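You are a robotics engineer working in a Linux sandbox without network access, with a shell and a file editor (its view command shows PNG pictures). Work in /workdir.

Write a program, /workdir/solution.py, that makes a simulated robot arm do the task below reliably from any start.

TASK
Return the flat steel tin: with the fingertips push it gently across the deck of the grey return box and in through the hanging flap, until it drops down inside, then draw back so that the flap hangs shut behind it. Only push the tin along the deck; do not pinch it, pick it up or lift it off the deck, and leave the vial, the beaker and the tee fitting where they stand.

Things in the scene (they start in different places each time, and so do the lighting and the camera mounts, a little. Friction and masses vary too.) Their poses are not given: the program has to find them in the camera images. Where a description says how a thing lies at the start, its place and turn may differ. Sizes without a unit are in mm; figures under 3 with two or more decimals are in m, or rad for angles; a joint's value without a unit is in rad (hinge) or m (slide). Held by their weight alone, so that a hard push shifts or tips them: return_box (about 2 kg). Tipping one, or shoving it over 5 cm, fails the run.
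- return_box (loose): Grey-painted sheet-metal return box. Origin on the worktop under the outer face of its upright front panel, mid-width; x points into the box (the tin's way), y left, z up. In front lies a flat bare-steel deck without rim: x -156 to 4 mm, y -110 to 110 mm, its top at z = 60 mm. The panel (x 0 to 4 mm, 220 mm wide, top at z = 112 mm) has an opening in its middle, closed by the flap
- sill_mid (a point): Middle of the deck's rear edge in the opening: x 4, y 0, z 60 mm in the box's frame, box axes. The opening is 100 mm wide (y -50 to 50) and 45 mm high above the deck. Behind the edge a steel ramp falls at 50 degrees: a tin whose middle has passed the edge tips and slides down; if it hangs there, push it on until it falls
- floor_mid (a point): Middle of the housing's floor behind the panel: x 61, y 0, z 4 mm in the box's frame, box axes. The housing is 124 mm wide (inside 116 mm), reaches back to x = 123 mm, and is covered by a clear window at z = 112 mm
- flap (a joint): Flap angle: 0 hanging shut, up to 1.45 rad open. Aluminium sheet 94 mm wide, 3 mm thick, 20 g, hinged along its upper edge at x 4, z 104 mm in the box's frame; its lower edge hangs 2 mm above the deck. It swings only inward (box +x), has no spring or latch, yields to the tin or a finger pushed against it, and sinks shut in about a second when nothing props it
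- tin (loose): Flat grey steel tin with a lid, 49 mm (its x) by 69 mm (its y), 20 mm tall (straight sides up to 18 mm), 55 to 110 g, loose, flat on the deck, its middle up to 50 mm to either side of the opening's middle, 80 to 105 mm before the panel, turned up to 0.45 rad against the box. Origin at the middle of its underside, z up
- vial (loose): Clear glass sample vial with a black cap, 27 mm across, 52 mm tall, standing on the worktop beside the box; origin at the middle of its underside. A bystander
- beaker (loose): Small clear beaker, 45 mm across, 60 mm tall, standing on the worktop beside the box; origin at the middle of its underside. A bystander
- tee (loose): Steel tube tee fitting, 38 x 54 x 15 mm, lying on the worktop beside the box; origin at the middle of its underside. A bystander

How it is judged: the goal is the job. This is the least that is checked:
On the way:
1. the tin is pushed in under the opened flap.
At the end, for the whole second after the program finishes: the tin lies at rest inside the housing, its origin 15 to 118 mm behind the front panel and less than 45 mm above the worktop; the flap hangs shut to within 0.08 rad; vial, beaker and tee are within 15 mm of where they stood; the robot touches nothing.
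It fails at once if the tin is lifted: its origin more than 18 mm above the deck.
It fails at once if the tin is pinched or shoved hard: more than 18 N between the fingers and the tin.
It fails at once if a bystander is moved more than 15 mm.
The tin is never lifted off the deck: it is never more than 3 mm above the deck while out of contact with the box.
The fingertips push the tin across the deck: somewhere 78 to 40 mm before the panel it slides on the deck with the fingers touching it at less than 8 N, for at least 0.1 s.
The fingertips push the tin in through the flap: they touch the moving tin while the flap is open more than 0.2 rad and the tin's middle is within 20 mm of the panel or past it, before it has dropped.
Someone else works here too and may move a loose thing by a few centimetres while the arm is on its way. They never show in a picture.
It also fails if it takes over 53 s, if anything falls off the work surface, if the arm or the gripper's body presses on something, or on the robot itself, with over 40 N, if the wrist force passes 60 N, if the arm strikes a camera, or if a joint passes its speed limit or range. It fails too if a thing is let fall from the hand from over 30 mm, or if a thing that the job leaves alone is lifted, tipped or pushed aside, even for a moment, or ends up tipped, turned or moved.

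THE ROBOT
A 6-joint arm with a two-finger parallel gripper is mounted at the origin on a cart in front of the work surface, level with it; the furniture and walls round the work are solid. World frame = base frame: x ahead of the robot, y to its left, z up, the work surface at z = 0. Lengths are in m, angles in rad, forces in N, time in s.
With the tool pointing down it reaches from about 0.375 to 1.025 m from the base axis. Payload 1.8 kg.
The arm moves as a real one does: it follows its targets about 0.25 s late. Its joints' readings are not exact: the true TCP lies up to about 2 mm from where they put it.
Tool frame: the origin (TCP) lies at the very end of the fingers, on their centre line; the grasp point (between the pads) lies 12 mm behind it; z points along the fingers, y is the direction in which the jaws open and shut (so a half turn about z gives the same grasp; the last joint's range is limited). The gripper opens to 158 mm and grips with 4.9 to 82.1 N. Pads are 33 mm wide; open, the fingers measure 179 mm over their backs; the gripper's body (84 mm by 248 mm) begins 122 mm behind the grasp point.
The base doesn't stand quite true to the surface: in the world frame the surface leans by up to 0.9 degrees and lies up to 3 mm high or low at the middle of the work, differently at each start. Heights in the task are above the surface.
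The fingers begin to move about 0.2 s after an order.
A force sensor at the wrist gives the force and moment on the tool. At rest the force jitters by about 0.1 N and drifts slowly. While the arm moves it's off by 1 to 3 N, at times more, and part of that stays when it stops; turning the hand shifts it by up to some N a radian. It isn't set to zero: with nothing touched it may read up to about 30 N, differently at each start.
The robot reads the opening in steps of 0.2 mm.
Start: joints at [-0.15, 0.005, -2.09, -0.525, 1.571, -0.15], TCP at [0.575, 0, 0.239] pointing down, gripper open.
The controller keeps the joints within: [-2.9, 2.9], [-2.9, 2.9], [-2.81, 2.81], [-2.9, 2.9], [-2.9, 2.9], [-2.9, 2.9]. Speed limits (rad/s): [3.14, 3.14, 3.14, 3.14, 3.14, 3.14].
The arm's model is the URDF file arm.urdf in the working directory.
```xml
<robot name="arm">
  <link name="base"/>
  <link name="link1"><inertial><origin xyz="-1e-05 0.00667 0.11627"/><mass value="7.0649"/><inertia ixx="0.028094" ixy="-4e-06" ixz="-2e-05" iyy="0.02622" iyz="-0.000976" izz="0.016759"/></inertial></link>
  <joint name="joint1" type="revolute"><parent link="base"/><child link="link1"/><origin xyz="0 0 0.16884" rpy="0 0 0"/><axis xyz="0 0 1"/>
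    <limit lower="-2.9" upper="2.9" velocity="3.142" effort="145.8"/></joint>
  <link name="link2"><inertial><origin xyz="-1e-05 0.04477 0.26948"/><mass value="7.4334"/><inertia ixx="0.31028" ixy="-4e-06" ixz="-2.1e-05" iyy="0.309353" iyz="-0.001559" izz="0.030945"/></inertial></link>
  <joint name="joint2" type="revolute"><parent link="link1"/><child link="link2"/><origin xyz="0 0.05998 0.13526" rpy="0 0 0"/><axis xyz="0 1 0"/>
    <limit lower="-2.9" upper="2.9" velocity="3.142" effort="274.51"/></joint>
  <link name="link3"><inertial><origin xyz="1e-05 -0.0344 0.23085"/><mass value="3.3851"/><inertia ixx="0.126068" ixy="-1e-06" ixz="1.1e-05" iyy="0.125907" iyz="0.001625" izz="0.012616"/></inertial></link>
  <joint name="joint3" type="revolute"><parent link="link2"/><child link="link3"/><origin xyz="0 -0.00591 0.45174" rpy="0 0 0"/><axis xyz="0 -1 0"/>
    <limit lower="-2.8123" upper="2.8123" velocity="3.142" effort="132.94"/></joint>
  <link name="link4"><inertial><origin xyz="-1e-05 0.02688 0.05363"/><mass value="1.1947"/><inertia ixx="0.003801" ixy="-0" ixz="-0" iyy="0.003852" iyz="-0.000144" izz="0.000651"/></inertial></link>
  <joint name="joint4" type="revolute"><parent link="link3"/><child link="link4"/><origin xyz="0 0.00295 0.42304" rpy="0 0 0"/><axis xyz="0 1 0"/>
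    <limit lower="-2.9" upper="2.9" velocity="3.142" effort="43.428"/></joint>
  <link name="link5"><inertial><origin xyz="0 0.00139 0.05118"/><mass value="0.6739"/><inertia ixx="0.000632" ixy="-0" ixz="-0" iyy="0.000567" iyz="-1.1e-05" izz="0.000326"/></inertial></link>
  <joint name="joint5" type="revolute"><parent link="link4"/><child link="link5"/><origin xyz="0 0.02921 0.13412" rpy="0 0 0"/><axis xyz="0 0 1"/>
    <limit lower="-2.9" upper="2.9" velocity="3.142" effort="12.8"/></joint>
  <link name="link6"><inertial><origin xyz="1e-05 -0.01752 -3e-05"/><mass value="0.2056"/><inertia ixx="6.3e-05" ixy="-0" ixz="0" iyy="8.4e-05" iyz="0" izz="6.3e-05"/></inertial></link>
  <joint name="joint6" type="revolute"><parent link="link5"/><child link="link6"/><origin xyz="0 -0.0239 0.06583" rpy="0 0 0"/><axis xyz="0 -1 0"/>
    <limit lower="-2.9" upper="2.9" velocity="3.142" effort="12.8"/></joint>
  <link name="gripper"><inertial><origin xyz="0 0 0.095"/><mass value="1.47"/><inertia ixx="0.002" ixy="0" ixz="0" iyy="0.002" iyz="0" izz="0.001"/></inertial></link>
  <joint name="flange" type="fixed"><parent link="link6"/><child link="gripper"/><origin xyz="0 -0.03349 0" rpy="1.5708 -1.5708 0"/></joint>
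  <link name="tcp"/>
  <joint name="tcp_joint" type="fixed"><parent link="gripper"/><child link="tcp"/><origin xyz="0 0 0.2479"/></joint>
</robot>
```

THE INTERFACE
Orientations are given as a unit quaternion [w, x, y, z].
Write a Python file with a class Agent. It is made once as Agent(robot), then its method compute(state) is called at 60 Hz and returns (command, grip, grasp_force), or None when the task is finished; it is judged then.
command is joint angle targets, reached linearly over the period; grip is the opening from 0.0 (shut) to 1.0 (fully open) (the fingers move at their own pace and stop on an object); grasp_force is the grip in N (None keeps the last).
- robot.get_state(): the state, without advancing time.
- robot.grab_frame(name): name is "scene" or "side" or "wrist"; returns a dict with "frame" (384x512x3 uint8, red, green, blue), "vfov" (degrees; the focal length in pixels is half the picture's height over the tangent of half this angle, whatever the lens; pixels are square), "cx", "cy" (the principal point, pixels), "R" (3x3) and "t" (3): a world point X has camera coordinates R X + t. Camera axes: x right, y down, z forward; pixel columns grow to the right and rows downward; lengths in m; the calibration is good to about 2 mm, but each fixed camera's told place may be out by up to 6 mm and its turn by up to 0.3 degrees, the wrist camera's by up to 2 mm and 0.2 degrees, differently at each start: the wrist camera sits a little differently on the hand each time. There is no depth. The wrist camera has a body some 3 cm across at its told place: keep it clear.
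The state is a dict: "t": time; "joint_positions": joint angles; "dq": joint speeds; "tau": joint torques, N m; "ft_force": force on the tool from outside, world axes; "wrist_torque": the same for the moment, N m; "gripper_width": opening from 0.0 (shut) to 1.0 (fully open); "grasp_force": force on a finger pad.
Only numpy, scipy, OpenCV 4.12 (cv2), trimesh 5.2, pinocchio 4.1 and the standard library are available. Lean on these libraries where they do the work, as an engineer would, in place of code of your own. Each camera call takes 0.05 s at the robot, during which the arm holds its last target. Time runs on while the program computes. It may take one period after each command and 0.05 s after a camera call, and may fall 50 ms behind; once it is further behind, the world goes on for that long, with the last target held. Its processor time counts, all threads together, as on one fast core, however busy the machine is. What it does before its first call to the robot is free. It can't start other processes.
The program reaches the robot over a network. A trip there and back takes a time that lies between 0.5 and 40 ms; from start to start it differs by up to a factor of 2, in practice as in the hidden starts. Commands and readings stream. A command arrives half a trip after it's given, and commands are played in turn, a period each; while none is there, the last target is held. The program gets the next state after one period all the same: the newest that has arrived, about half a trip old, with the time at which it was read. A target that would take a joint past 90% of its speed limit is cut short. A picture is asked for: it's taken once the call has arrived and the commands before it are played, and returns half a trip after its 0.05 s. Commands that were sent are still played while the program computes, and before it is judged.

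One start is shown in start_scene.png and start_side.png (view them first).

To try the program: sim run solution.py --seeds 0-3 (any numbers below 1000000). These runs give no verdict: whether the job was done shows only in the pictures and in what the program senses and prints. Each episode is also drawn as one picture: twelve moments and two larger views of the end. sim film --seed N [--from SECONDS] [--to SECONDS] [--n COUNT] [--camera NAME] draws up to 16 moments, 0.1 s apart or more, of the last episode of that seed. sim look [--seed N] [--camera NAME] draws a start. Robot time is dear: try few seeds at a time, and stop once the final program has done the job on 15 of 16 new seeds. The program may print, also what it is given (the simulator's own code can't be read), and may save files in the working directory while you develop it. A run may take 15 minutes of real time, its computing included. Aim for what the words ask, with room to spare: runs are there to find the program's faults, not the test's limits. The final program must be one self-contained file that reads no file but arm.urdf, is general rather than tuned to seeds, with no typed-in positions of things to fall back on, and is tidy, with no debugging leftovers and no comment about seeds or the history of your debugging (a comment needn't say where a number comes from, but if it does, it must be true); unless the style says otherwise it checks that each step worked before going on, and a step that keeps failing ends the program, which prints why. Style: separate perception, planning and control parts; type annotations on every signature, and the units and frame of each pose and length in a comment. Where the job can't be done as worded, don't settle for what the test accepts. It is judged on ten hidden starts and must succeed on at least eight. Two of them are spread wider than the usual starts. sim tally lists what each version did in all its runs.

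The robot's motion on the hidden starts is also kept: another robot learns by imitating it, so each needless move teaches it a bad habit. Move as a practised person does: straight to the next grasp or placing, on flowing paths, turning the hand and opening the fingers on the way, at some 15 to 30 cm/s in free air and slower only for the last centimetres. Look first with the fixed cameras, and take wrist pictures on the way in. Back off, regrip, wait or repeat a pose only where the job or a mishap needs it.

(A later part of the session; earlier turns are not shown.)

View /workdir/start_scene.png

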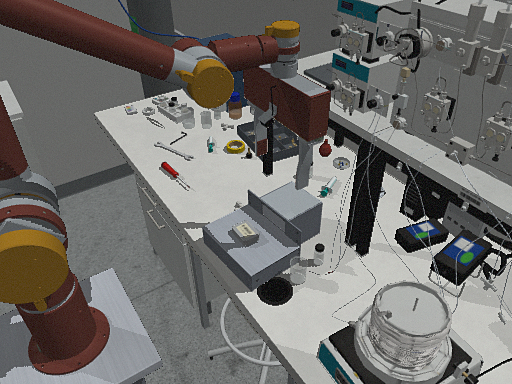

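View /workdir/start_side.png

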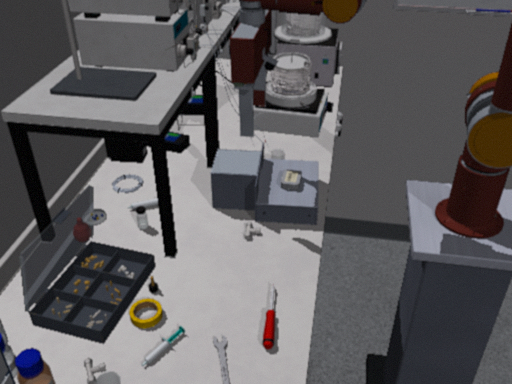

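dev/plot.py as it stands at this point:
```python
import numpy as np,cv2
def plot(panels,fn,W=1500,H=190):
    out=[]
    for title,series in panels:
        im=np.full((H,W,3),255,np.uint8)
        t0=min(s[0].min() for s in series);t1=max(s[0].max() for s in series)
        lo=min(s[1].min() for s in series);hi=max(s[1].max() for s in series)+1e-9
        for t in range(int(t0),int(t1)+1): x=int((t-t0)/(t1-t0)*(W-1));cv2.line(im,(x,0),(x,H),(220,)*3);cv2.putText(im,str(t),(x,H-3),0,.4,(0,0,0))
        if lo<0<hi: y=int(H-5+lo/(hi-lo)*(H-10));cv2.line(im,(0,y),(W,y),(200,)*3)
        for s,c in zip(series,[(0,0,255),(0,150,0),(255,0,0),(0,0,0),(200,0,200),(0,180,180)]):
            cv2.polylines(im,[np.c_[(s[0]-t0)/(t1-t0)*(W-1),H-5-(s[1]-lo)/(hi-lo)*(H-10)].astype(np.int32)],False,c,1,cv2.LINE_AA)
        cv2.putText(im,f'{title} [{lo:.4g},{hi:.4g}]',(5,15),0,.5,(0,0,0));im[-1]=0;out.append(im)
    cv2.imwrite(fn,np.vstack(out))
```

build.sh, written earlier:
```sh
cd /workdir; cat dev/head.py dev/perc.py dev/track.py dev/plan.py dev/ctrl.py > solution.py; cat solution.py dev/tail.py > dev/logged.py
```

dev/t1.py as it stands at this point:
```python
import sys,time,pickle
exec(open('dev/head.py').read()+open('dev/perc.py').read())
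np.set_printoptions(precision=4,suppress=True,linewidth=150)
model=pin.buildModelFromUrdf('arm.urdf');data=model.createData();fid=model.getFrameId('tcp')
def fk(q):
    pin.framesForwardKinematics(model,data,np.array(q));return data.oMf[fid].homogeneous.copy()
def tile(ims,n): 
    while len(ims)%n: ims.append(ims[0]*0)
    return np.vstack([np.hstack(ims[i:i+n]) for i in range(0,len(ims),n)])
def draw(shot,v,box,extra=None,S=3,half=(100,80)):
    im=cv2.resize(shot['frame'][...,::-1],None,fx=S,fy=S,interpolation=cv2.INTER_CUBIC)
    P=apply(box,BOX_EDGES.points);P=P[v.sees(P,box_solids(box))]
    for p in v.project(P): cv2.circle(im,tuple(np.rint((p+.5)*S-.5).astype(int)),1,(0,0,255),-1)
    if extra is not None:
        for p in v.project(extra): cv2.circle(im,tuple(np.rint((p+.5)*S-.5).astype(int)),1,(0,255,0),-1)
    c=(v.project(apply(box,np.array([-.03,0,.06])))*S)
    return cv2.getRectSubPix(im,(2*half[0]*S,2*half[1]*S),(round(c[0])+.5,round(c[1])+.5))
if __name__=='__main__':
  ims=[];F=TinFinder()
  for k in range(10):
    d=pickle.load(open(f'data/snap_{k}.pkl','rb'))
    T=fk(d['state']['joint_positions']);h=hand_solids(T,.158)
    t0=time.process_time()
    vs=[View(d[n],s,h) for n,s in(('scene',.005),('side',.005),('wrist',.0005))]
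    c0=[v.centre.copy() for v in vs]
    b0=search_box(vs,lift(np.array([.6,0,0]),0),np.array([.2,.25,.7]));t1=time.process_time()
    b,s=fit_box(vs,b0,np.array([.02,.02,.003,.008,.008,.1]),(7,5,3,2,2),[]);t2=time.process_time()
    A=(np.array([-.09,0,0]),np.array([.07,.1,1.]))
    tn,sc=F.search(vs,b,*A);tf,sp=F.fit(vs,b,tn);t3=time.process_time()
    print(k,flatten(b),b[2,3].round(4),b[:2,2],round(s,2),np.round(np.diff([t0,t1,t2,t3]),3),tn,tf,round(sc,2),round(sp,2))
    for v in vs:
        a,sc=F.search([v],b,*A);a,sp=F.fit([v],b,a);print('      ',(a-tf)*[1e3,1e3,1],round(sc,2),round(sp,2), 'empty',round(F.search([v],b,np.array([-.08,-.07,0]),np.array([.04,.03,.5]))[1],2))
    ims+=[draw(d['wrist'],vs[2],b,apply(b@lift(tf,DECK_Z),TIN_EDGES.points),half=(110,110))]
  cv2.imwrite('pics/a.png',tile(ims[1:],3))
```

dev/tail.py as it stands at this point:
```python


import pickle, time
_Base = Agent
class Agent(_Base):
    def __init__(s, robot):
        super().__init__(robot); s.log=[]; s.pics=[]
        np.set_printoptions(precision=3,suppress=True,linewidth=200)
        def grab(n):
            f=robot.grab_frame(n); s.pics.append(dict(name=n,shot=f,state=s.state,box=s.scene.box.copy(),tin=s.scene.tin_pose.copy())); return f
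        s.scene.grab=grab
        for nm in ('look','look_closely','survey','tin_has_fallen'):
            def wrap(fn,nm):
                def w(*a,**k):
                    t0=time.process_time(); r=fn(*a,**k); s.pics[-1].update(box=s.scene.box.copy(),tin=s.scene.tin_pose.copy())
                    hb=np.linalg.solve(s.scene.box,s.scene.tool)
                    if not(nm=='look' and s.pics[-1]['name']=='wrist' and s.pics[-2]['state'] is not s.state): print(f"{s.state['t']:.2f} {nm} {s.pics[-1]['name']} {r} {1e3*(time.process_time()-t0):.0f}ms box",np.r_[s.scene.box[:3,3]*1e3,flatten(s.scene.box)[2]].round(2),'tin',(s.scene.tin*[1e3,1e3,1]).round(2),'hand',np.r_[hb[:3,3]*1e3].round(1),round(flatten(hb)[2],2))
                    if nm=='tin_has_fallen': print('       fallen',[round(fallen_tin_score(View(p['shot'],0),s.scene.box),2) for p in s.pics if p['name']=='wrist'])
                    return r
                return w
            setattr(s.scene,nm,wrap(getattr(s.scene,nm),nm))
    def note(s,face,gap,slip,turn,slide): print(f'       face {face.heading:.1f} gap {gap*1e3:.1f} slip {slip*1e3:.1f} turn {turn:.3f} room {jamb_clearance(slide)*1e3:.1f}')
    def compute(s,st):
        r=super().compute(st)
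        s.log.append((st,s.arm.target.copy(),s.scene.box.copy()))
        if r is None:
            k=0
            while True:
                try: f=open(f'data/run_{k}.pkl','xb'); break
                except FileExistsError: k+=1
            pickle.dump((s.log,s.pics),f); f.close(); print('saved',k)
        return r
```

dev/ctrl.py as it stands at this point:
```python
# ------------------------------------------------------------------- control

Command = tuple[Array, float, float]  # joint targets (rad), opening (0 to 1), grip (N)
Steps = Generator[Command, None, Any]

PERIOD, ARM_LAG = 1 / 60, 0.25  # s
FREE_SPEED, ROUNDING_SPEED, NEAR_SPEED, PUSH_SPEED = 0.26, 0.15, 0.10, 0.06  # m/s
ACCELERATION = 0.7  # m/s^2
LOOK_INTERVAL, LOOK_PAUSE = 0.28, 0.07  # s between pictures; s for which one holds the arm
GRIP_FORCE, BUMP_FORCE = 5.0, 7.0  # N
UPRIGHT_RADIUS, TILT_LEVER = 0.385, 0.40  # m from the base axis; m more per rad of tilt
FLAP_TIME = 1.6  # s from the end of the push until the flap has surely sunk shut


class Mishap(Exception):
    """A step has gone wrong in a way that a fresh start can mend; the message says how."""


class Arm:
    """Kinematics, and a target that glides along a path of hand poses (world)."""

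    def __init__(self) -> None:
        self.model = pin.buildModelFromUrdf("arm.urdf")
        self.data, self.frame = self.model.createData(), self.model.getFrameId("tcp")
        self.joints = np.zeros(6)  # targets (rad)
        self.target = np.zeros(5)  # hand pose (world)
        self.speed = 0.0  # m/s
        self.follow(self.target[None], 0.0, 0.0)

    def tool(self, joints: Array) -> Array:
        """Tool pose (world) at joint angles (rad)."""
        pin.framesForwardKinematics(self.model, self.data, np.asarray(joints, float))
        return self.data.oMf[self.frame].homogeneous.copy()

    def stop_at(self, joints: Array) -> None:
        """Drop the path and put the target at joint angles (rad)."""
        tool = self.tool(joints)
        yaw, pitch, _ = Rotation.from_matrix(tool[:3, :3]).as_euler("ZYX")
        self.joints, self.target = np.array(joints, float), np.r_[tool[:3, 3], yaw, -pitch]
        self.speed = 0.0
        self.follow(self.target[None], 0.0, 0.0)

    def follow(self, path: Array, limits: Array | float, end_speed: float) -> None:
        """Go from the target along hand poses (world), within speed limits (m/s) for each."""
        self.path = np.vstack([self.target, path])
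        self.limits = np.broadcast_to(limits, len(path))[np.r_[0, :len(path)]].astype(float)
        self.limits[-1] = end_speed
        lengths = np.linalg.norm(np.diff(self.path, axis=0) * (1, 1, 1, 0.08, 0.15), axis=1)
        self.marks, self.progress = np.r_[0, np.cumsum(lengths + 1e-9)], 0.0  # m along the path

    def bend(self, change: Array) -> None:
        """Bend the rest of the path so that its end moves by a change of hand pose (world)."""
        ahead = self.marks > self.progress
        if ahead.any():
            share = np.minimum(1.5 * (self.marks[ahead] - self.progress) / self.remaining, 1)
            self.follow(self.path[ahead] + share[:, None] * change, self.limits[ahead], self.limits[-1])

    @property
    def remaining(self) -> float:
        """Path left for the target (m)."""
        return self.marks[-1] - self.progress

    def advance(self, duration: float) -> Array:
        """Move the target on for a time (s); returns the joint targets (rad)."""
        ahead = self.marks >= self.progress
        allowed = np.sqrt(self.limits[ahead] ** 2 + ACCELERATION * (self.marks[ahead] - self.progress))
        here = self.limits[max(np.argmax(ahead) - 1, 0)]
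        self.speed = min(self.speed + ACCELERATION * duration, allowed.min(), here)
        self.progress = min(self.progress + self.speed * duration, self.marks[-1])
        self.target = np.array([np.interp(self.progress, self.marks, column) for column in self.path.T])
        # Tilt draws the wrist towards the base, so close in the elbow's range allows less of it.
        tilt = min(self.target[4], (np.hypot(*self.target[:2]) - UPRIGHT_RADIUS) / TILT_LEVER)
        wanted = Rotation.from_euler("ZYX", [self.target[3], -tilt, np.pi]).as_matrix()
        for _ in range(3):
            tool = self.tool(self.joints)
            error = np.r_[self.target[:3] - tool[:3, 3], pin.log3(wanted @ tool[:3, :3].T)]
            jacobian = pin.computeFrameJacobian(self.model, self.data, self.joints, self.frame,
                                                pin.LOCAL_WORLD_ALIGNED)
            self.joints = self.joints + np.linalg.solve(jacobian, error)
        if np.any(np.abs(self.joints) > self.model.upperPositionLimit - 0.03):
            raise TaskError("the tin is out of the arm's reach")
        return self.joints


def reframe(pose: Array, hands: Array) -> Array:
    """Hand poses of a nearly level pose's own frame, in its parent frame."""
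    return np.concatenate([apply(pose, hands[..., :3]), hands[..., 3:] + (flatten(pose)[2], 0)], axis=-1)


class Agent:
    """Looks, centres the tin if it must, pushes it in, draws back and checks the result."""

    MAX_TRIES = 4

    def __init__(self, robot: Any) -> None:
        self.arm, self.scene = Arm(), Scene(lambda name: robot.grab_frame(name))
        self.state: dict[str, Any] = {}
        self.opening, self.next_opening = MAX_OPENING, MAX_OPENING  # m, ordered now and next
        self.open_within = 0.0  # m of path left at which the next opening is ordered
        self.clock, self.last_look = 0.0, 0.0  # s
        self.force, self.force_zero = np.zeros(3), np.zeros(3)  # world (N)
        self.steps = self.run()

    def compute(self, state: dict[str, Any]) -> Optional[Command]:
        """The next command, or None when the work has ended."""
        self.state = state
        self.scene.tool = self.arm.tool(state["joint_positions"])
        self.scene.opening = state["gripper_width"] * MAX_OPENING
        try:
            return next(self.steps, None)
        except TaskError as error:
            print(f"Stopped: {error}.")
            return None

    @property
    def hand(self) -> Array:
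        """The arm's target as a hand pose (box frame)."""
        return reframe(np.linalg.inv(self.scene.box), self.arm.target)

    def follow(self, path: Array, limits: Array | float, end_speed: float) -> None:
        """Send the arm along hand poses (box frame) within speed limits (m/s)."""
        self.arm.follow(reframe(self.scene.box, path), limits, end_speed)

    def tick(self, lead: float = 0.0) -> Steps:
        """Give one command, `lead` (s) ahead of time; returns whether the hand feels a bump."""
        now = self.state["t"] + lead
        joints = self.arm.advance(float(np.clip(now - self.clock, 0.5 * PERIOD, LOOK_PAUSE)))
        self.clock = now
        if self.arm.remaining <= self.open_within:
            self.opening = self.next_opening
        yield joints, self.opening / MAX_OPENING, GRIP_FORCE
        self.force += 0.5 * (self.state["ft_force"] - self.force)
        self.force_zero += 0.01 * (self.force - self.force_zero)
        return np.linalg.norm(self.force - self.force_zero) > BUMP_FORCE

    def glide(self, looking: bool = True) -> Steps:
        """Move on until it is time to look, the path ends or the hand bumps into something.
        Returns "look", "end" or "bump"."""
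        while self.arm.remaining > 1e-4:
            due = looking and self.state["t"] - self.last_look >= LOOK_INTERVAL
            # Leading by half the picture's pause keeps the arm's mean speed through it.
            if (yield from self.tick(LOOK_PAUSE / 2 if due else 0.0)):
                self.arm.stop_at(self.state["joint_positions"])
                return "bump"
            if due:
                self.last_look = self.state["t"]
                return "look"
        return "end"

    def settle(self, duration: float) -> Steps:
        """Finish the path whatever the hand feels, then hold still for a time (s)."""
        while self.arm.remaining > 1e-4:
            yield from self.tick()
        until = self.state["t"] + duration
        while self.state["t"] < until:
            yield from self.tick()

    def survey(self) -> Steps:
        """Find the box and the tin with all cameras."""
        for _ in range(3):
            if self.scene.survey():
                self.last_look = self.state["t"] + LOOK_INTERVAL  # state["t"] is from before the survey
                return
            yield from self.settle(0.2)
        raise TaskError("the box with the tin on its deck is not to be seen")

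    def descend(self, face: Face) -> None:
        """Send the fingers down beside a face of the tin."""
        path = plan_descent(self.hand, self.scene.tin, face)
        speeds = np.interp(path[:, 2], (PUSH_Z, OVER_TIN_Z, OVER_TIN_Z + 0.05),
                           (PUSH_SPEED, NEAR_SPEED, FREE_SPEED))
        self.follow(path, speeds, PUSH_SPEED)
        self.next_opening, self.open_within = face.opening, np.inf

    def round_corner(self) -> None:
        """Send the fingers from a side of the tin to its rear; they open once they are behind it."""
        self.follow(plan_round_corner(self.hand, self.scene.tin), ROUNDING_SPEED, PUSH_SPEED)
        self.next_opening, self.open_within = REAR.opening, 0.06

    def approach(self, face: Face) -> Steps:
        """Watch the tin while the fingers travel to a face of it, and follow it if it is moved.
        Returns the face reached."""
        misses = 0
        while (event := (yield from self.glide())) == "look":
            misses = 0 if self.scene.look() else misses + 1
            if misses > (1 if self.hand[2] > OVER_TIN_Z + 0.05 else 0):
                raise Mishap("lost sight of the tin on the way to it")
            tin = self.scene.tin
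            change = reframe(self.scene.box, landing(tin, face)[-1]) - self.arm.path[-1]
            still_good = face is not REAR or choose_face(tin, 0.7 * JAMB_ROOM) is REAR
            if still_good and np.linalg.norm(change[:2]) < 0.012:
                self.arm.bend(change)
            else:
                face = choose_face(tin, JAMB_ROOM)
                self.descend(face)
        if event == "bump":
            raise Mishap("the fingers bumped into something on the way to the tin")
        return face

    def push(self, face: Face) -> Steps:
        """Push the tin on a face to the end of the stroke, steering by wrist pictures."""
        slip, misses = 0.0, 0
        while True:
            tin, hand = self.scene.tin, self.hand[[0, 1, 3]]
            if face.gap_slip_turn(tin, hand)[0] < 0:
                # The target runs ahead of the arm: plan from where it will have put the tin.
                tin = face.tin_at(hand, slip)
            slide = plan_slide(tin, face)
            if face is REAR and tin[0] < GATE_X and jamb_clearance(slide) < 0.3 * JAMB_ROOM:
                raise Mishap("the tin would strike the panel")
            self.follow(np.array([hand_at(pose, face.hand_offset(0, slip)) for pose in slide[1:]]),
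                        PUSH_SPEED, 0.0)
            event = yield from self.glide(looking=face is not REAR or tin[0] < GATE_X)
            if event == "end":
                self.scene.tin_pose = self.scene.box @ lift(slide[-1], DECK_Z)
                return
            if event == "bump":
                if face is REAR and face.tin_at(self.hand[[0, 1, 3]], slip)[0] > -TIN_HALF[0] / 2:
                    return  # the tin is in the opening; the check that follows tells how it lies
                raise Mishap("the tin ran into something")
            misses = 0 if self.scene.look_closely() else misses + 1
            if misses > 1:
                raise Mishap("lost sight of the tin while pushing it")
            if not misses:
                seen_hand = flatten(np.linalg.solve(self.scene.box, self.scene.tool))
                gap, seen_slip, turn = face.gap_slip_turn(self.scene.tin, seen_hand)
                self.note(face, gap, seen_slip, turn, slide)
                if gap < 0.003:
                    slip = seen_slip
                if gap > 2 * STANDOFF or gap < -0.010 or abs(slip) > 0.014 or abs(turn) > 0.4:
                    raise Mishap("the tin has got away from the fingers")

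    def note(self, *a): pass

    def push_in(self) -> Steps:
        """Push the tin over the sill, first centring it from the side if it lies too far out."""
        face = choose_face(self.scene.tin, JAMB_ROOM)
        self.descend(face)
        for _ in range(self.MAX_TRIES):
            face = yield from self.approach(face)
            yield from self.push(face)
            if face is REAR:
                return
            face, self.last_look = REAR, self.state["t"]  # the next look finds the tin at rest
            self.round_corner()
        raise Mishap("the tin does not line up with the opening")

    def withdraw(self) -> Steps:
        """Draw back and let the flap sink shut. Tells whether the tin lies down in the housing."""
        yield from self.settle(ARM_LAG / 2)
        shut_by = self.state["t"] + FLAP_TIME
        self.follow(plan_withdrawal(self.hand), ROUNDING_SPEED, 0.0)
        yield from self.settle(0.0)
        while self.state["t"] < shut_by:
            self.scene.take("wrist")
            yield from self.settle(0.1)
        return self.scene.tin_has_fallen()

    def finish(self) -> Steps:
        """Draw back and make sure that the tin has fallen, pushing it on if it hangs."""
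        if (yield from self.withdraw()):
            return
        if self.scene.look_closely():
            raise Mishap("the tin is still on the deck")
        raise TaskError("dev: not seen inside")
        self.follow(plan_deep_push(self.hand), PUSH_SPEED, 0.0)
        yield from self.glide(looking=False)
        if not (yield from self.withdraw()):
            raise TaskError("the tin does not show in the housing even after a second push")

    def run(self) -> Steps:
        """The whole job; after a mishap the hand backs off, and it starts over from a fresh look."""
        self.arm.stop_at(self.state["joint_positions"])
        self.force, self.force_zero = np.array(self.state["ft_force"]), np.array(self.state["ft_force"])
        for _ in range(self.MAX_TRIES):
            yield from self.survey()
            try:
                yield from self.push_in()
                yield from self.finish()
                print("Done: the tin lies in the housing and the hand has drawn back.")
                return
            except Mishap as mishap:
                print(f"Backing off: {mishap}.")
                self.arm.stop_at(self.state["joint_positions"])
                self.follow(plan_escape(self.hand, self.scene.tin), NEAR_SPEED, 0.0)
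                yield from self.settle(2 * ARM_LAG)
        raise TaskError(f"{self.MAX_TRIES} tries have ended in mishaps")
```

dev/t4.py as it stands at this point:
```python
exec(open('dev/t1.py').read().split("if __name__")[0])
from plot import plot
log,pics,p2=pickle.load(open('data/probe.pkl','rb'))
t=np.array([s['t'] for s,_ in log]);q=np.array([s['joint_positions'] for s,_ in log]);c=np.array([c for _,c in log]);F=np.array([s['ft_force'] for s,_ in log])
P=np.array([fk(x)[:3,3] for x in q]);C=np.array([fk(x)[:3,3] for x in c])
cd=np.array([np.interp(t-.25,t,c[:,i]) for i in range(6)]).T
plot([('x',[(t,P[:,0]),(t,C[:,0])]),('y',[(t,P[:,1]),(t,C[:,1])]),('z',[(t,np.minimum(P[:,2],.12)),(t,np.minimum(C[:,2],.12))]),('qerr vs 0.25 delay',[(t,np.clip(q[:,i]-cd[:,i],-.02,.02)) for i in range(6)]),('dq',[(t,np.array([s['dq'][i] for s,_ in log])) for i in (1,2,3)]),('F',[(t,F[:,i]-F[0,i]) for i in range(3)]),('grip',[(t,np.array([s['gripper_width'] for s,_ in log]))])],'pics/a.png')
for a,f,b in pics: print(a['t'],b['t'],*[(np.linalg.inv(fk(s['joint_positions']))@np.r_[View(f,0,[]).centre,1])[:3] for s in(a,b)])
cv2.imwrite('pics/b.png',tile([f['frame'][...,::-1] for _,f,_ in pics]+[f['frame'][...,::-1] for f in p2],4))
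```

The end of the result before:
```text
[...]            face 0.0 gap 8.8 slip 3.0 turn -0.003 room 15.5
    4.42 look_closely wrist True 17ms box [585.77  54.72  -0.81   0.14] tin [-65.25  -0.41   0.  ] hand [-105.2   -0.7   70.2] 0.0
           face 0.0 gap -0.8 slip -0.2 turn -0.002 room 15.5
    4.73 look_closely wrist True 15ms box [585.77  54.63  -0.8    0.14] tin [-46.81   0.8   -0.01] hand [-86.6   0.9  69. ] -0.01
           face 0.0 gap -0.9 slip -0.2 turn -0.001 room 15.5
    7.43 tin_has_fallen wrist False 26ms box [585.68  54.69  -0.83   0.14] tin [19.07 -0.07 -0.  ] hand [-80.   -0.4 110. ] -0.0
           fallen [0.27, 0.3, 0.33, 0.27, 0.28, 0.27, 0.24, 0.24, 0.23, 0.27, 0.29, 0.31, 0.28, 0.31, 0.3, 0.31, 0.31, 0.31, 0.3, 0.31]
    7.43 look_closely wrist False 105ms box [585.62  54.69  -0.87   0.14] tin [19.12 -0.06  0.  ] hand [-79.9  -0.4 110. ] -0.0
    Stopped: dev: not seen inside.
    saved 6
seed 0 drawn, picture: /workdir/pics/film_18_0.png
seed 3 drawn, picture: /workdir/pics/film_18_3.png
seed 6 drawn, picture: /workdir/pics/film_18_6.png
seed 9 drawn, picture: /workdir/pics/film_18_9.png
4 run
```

```bash
cd /workdir; cat > dev/t8.py <<'E'
import sys
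exec(open('dev/t1.py').read().split("if __name__")[0])
ims=[]
for k in sys.argv[1:]:
  log,pics=pickle.load(open(f'data/run_{k}.pkl','rb'))
  n=8 if k in'34' else 9
  for p in [pics[i] for i in (-n-1,-n,-n+1,-n+2,-n+3,-1)]:
    v=View(p['shot'],0);b=pics[-1]['box']
    im=v.rectify(p['shot']['frame'][...,::-1].copy(),b@lift(np.zeros(3),.112),np.array([-.04,-.065]),np.array([400,325]),.0004).astype(float)
    m=np.median(im[130:,60:260].reshape(-1,3),axis=0); im[112:]=(cv2.GaussianBlur(im,None,2)[112:]-m)*8+128
    im=np.ascontiguousarray(np.clip(im,0,255).astype(np.uint8)[::-1,::-1]);cv2.putText(im,f"{k} {p['state']['t']:.2f}",(5,20),0,.7,(0,0,255),2);ims.append(im)
cv2.imwrite('pics/a.png',tile(ims,6))
E
python dev/t8.py 5 6 3 4
```

View /workdir/pics/a.png

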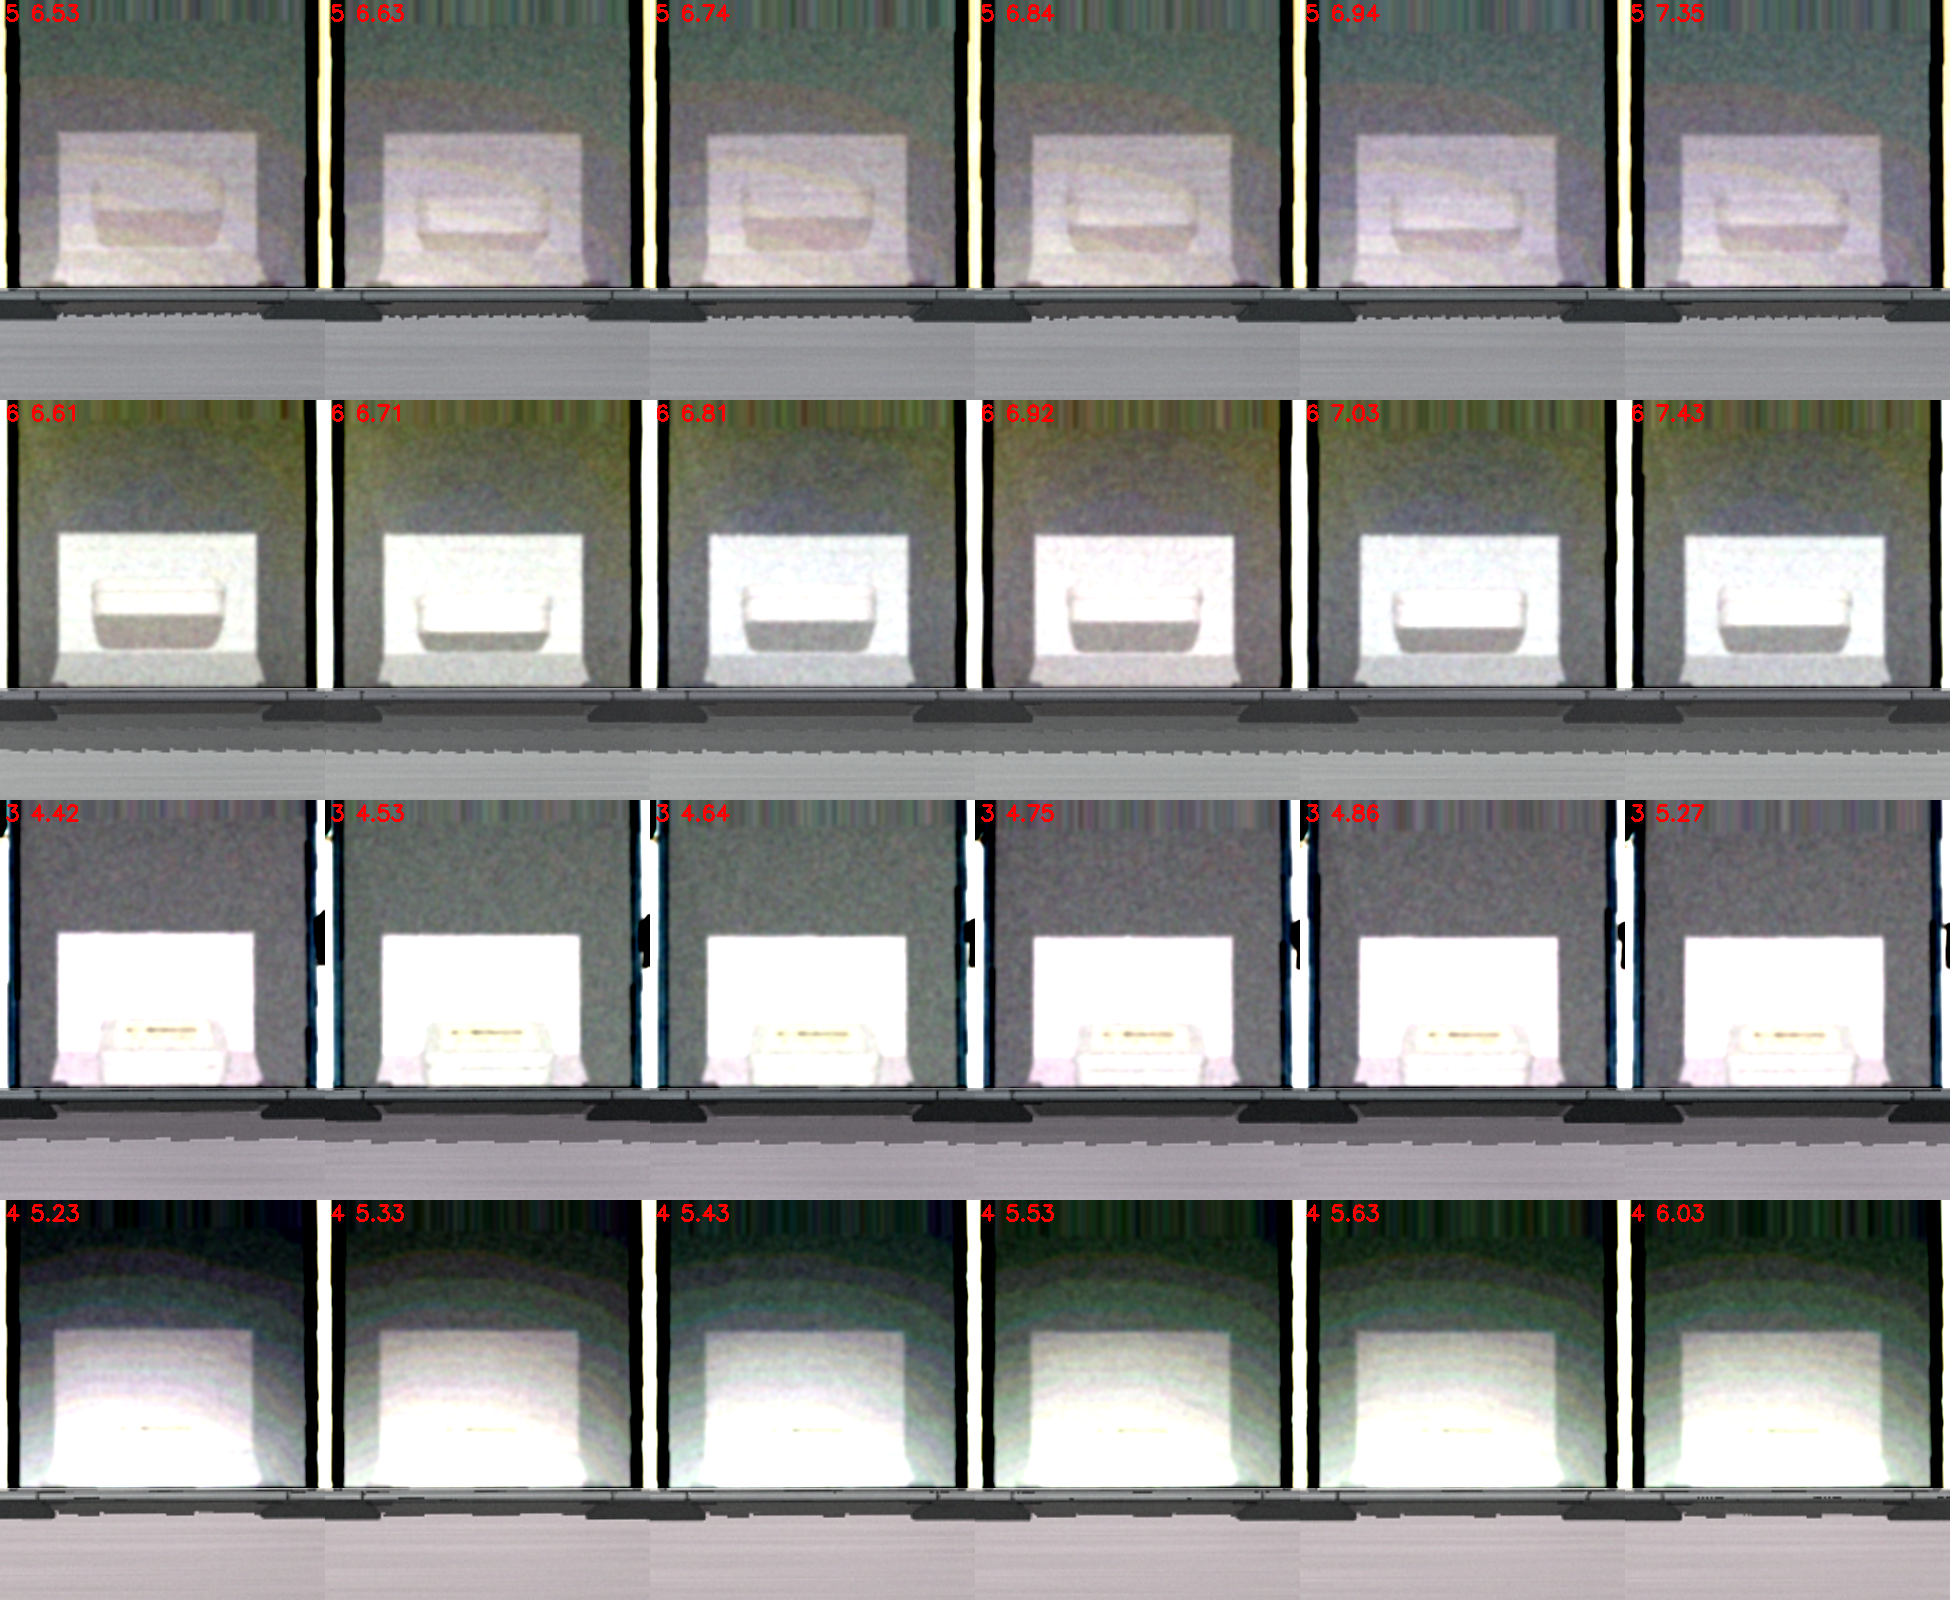

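```bash
cd /workdir; python - <<'E'
s=open('dev/ctrl.py').read()
s=s.replace('''                        PUSH_SPEED, 0.0)
            event =''','''                        np.interp(slide[1:, 0], (-0.012, 0.0), (PUSH_SPEED, TIPPING_SPEED)), 0.0)
            event =''').replace("ACCELERATION = 0.7","TIPPING_SPEED = 0.025  # m/s as the tin goes over the sill\nACCELERATION = 0.7").replace("FLAP_TIME = 1.6","FLAP_TIME = 3.6")
open('dev/ctrl.py','w').write(s)
E
sh dev/build.sh; sim run dev/logged.py --seeds 0,9 | grep -E "^seed|saved|Done|Stop|peaks"
cat > dev/t9.py <<'E'
import sys
exec(open('dev/t1.py').read().split("if __name__")[0])
from plot import plot
def prof(v,box):
    flat=v.rectify(v.grey,box@lift(np.zeros(3),FLOOR_Z),np.array([.040,-.054]),np.array([100,109]),.001)
    c=flat[:,29:80].mean(1);s=np.r_['1',flat[:,:9],flat[:,-9:]].mean(1)
    return c,s
pan=[]
for k in sys.argv[1:]:
  log,pics=pickle.load(open(f'data/run_{k}.pkl','rb'));b=pics[-1]['box']
  W=[p for p in pics if p['name']=='wrist'];x=np.arange(40,140)/10
  E=[p for p in W if p['state']['t']>4 and (np.linalg.inv(b)@fk(p['state']['joint_positions']))[2,3]>.105] 
  P=[prof(View(p['shot'],0),b) for p in E]
  e=[p for p in W if p['state']['t']<E[0]['state']['t']-.6][-1];e=prof(View(e['shot'],0),b)
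  pan.append((k,[(x,P[-1][0]-P[-1][1][30]),(x,P[-1][1]-P[-1][1][30]),(x,e[0]-e[1])]))
  D=[c-s for c,s in P];D=[cv2.GaussianBlur(d-d.mean(),(1,7),1.5).ravel() for d in D]
  print(k,E[0]['state']['t'],E[-1]['state']['t'],np.array([np.abs(a-b)[12:75].max()*1e3 for a,b in zip(D,D[1:])]).round(1))
plot(pan,'pics/b.png',W=1000,H=170)
E
python dev/t9.py 3 4 5 6 7 8; python dev/t8.py 7 8
```

View /workdir/pics/b.png

View /workdir/pics/a.png

```text
seed 0: ran (12.35 s, 1.35 s of it while the program computed)
  peaks (forces smoothed over 0.04 s; joint_speed as a share of its limit): {'wrist_N': 3.21, 'joint_speed': 0.32}
    Stopped: dev: not seen inside.
    saved 7
seed 9: ran (12.32 s, 1.27 s of it while the program computed)
  peaks (forces smoothed over 0.04 s; joint_speed as a share of its limit): {'wrist_N': 2.8, 'joint_speed': 0.32}
    Stopped: dev: not seen inside.
    saved 8
seed 0 drawn, picture: /workdir/pics/film_20_0.png
seed 9 drawn, picture: /workdir/pics/film_20_9.png
3 4.5333 5.2667 [5.5 8.  4.  5.6 3.9 3.  6. ]
4 5.2333 6.0333 [4.6 4.6 3.1 3.  3.5 3.8 2.8 2.7]
5 6.6333 7.35 [28.5 24.3 14.  12.6  3.4  3.7 12.9  7.2]
6 6.6083 7.4333 [83.8 89.9  3.9 62.6  4.8 16.8 27.5 21.9  8.9]
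7 7.1167 9.775 [21.7 15.9 12.7  3.5  6.5 15.7 10.9  3.9  4.4  6.5  4.3  4.5  3.1  3.9  2.4  2.8  4.4  3.6  3.1  3.9  4.8  3.9  4.4  5.4  5.1  3.6  3.1]
8 7.0583 9.8833 [86.7 87.6 20.3 57.2  5.4 13.4 30.8 25.2 11.1  7.4  3.8  4.2  3.7  5.3  3.5  4.7  3.1  3.6  4.5  4.7  4.8  3.9  3.6  3.8  3.6  5.   3.4  5.7]
```

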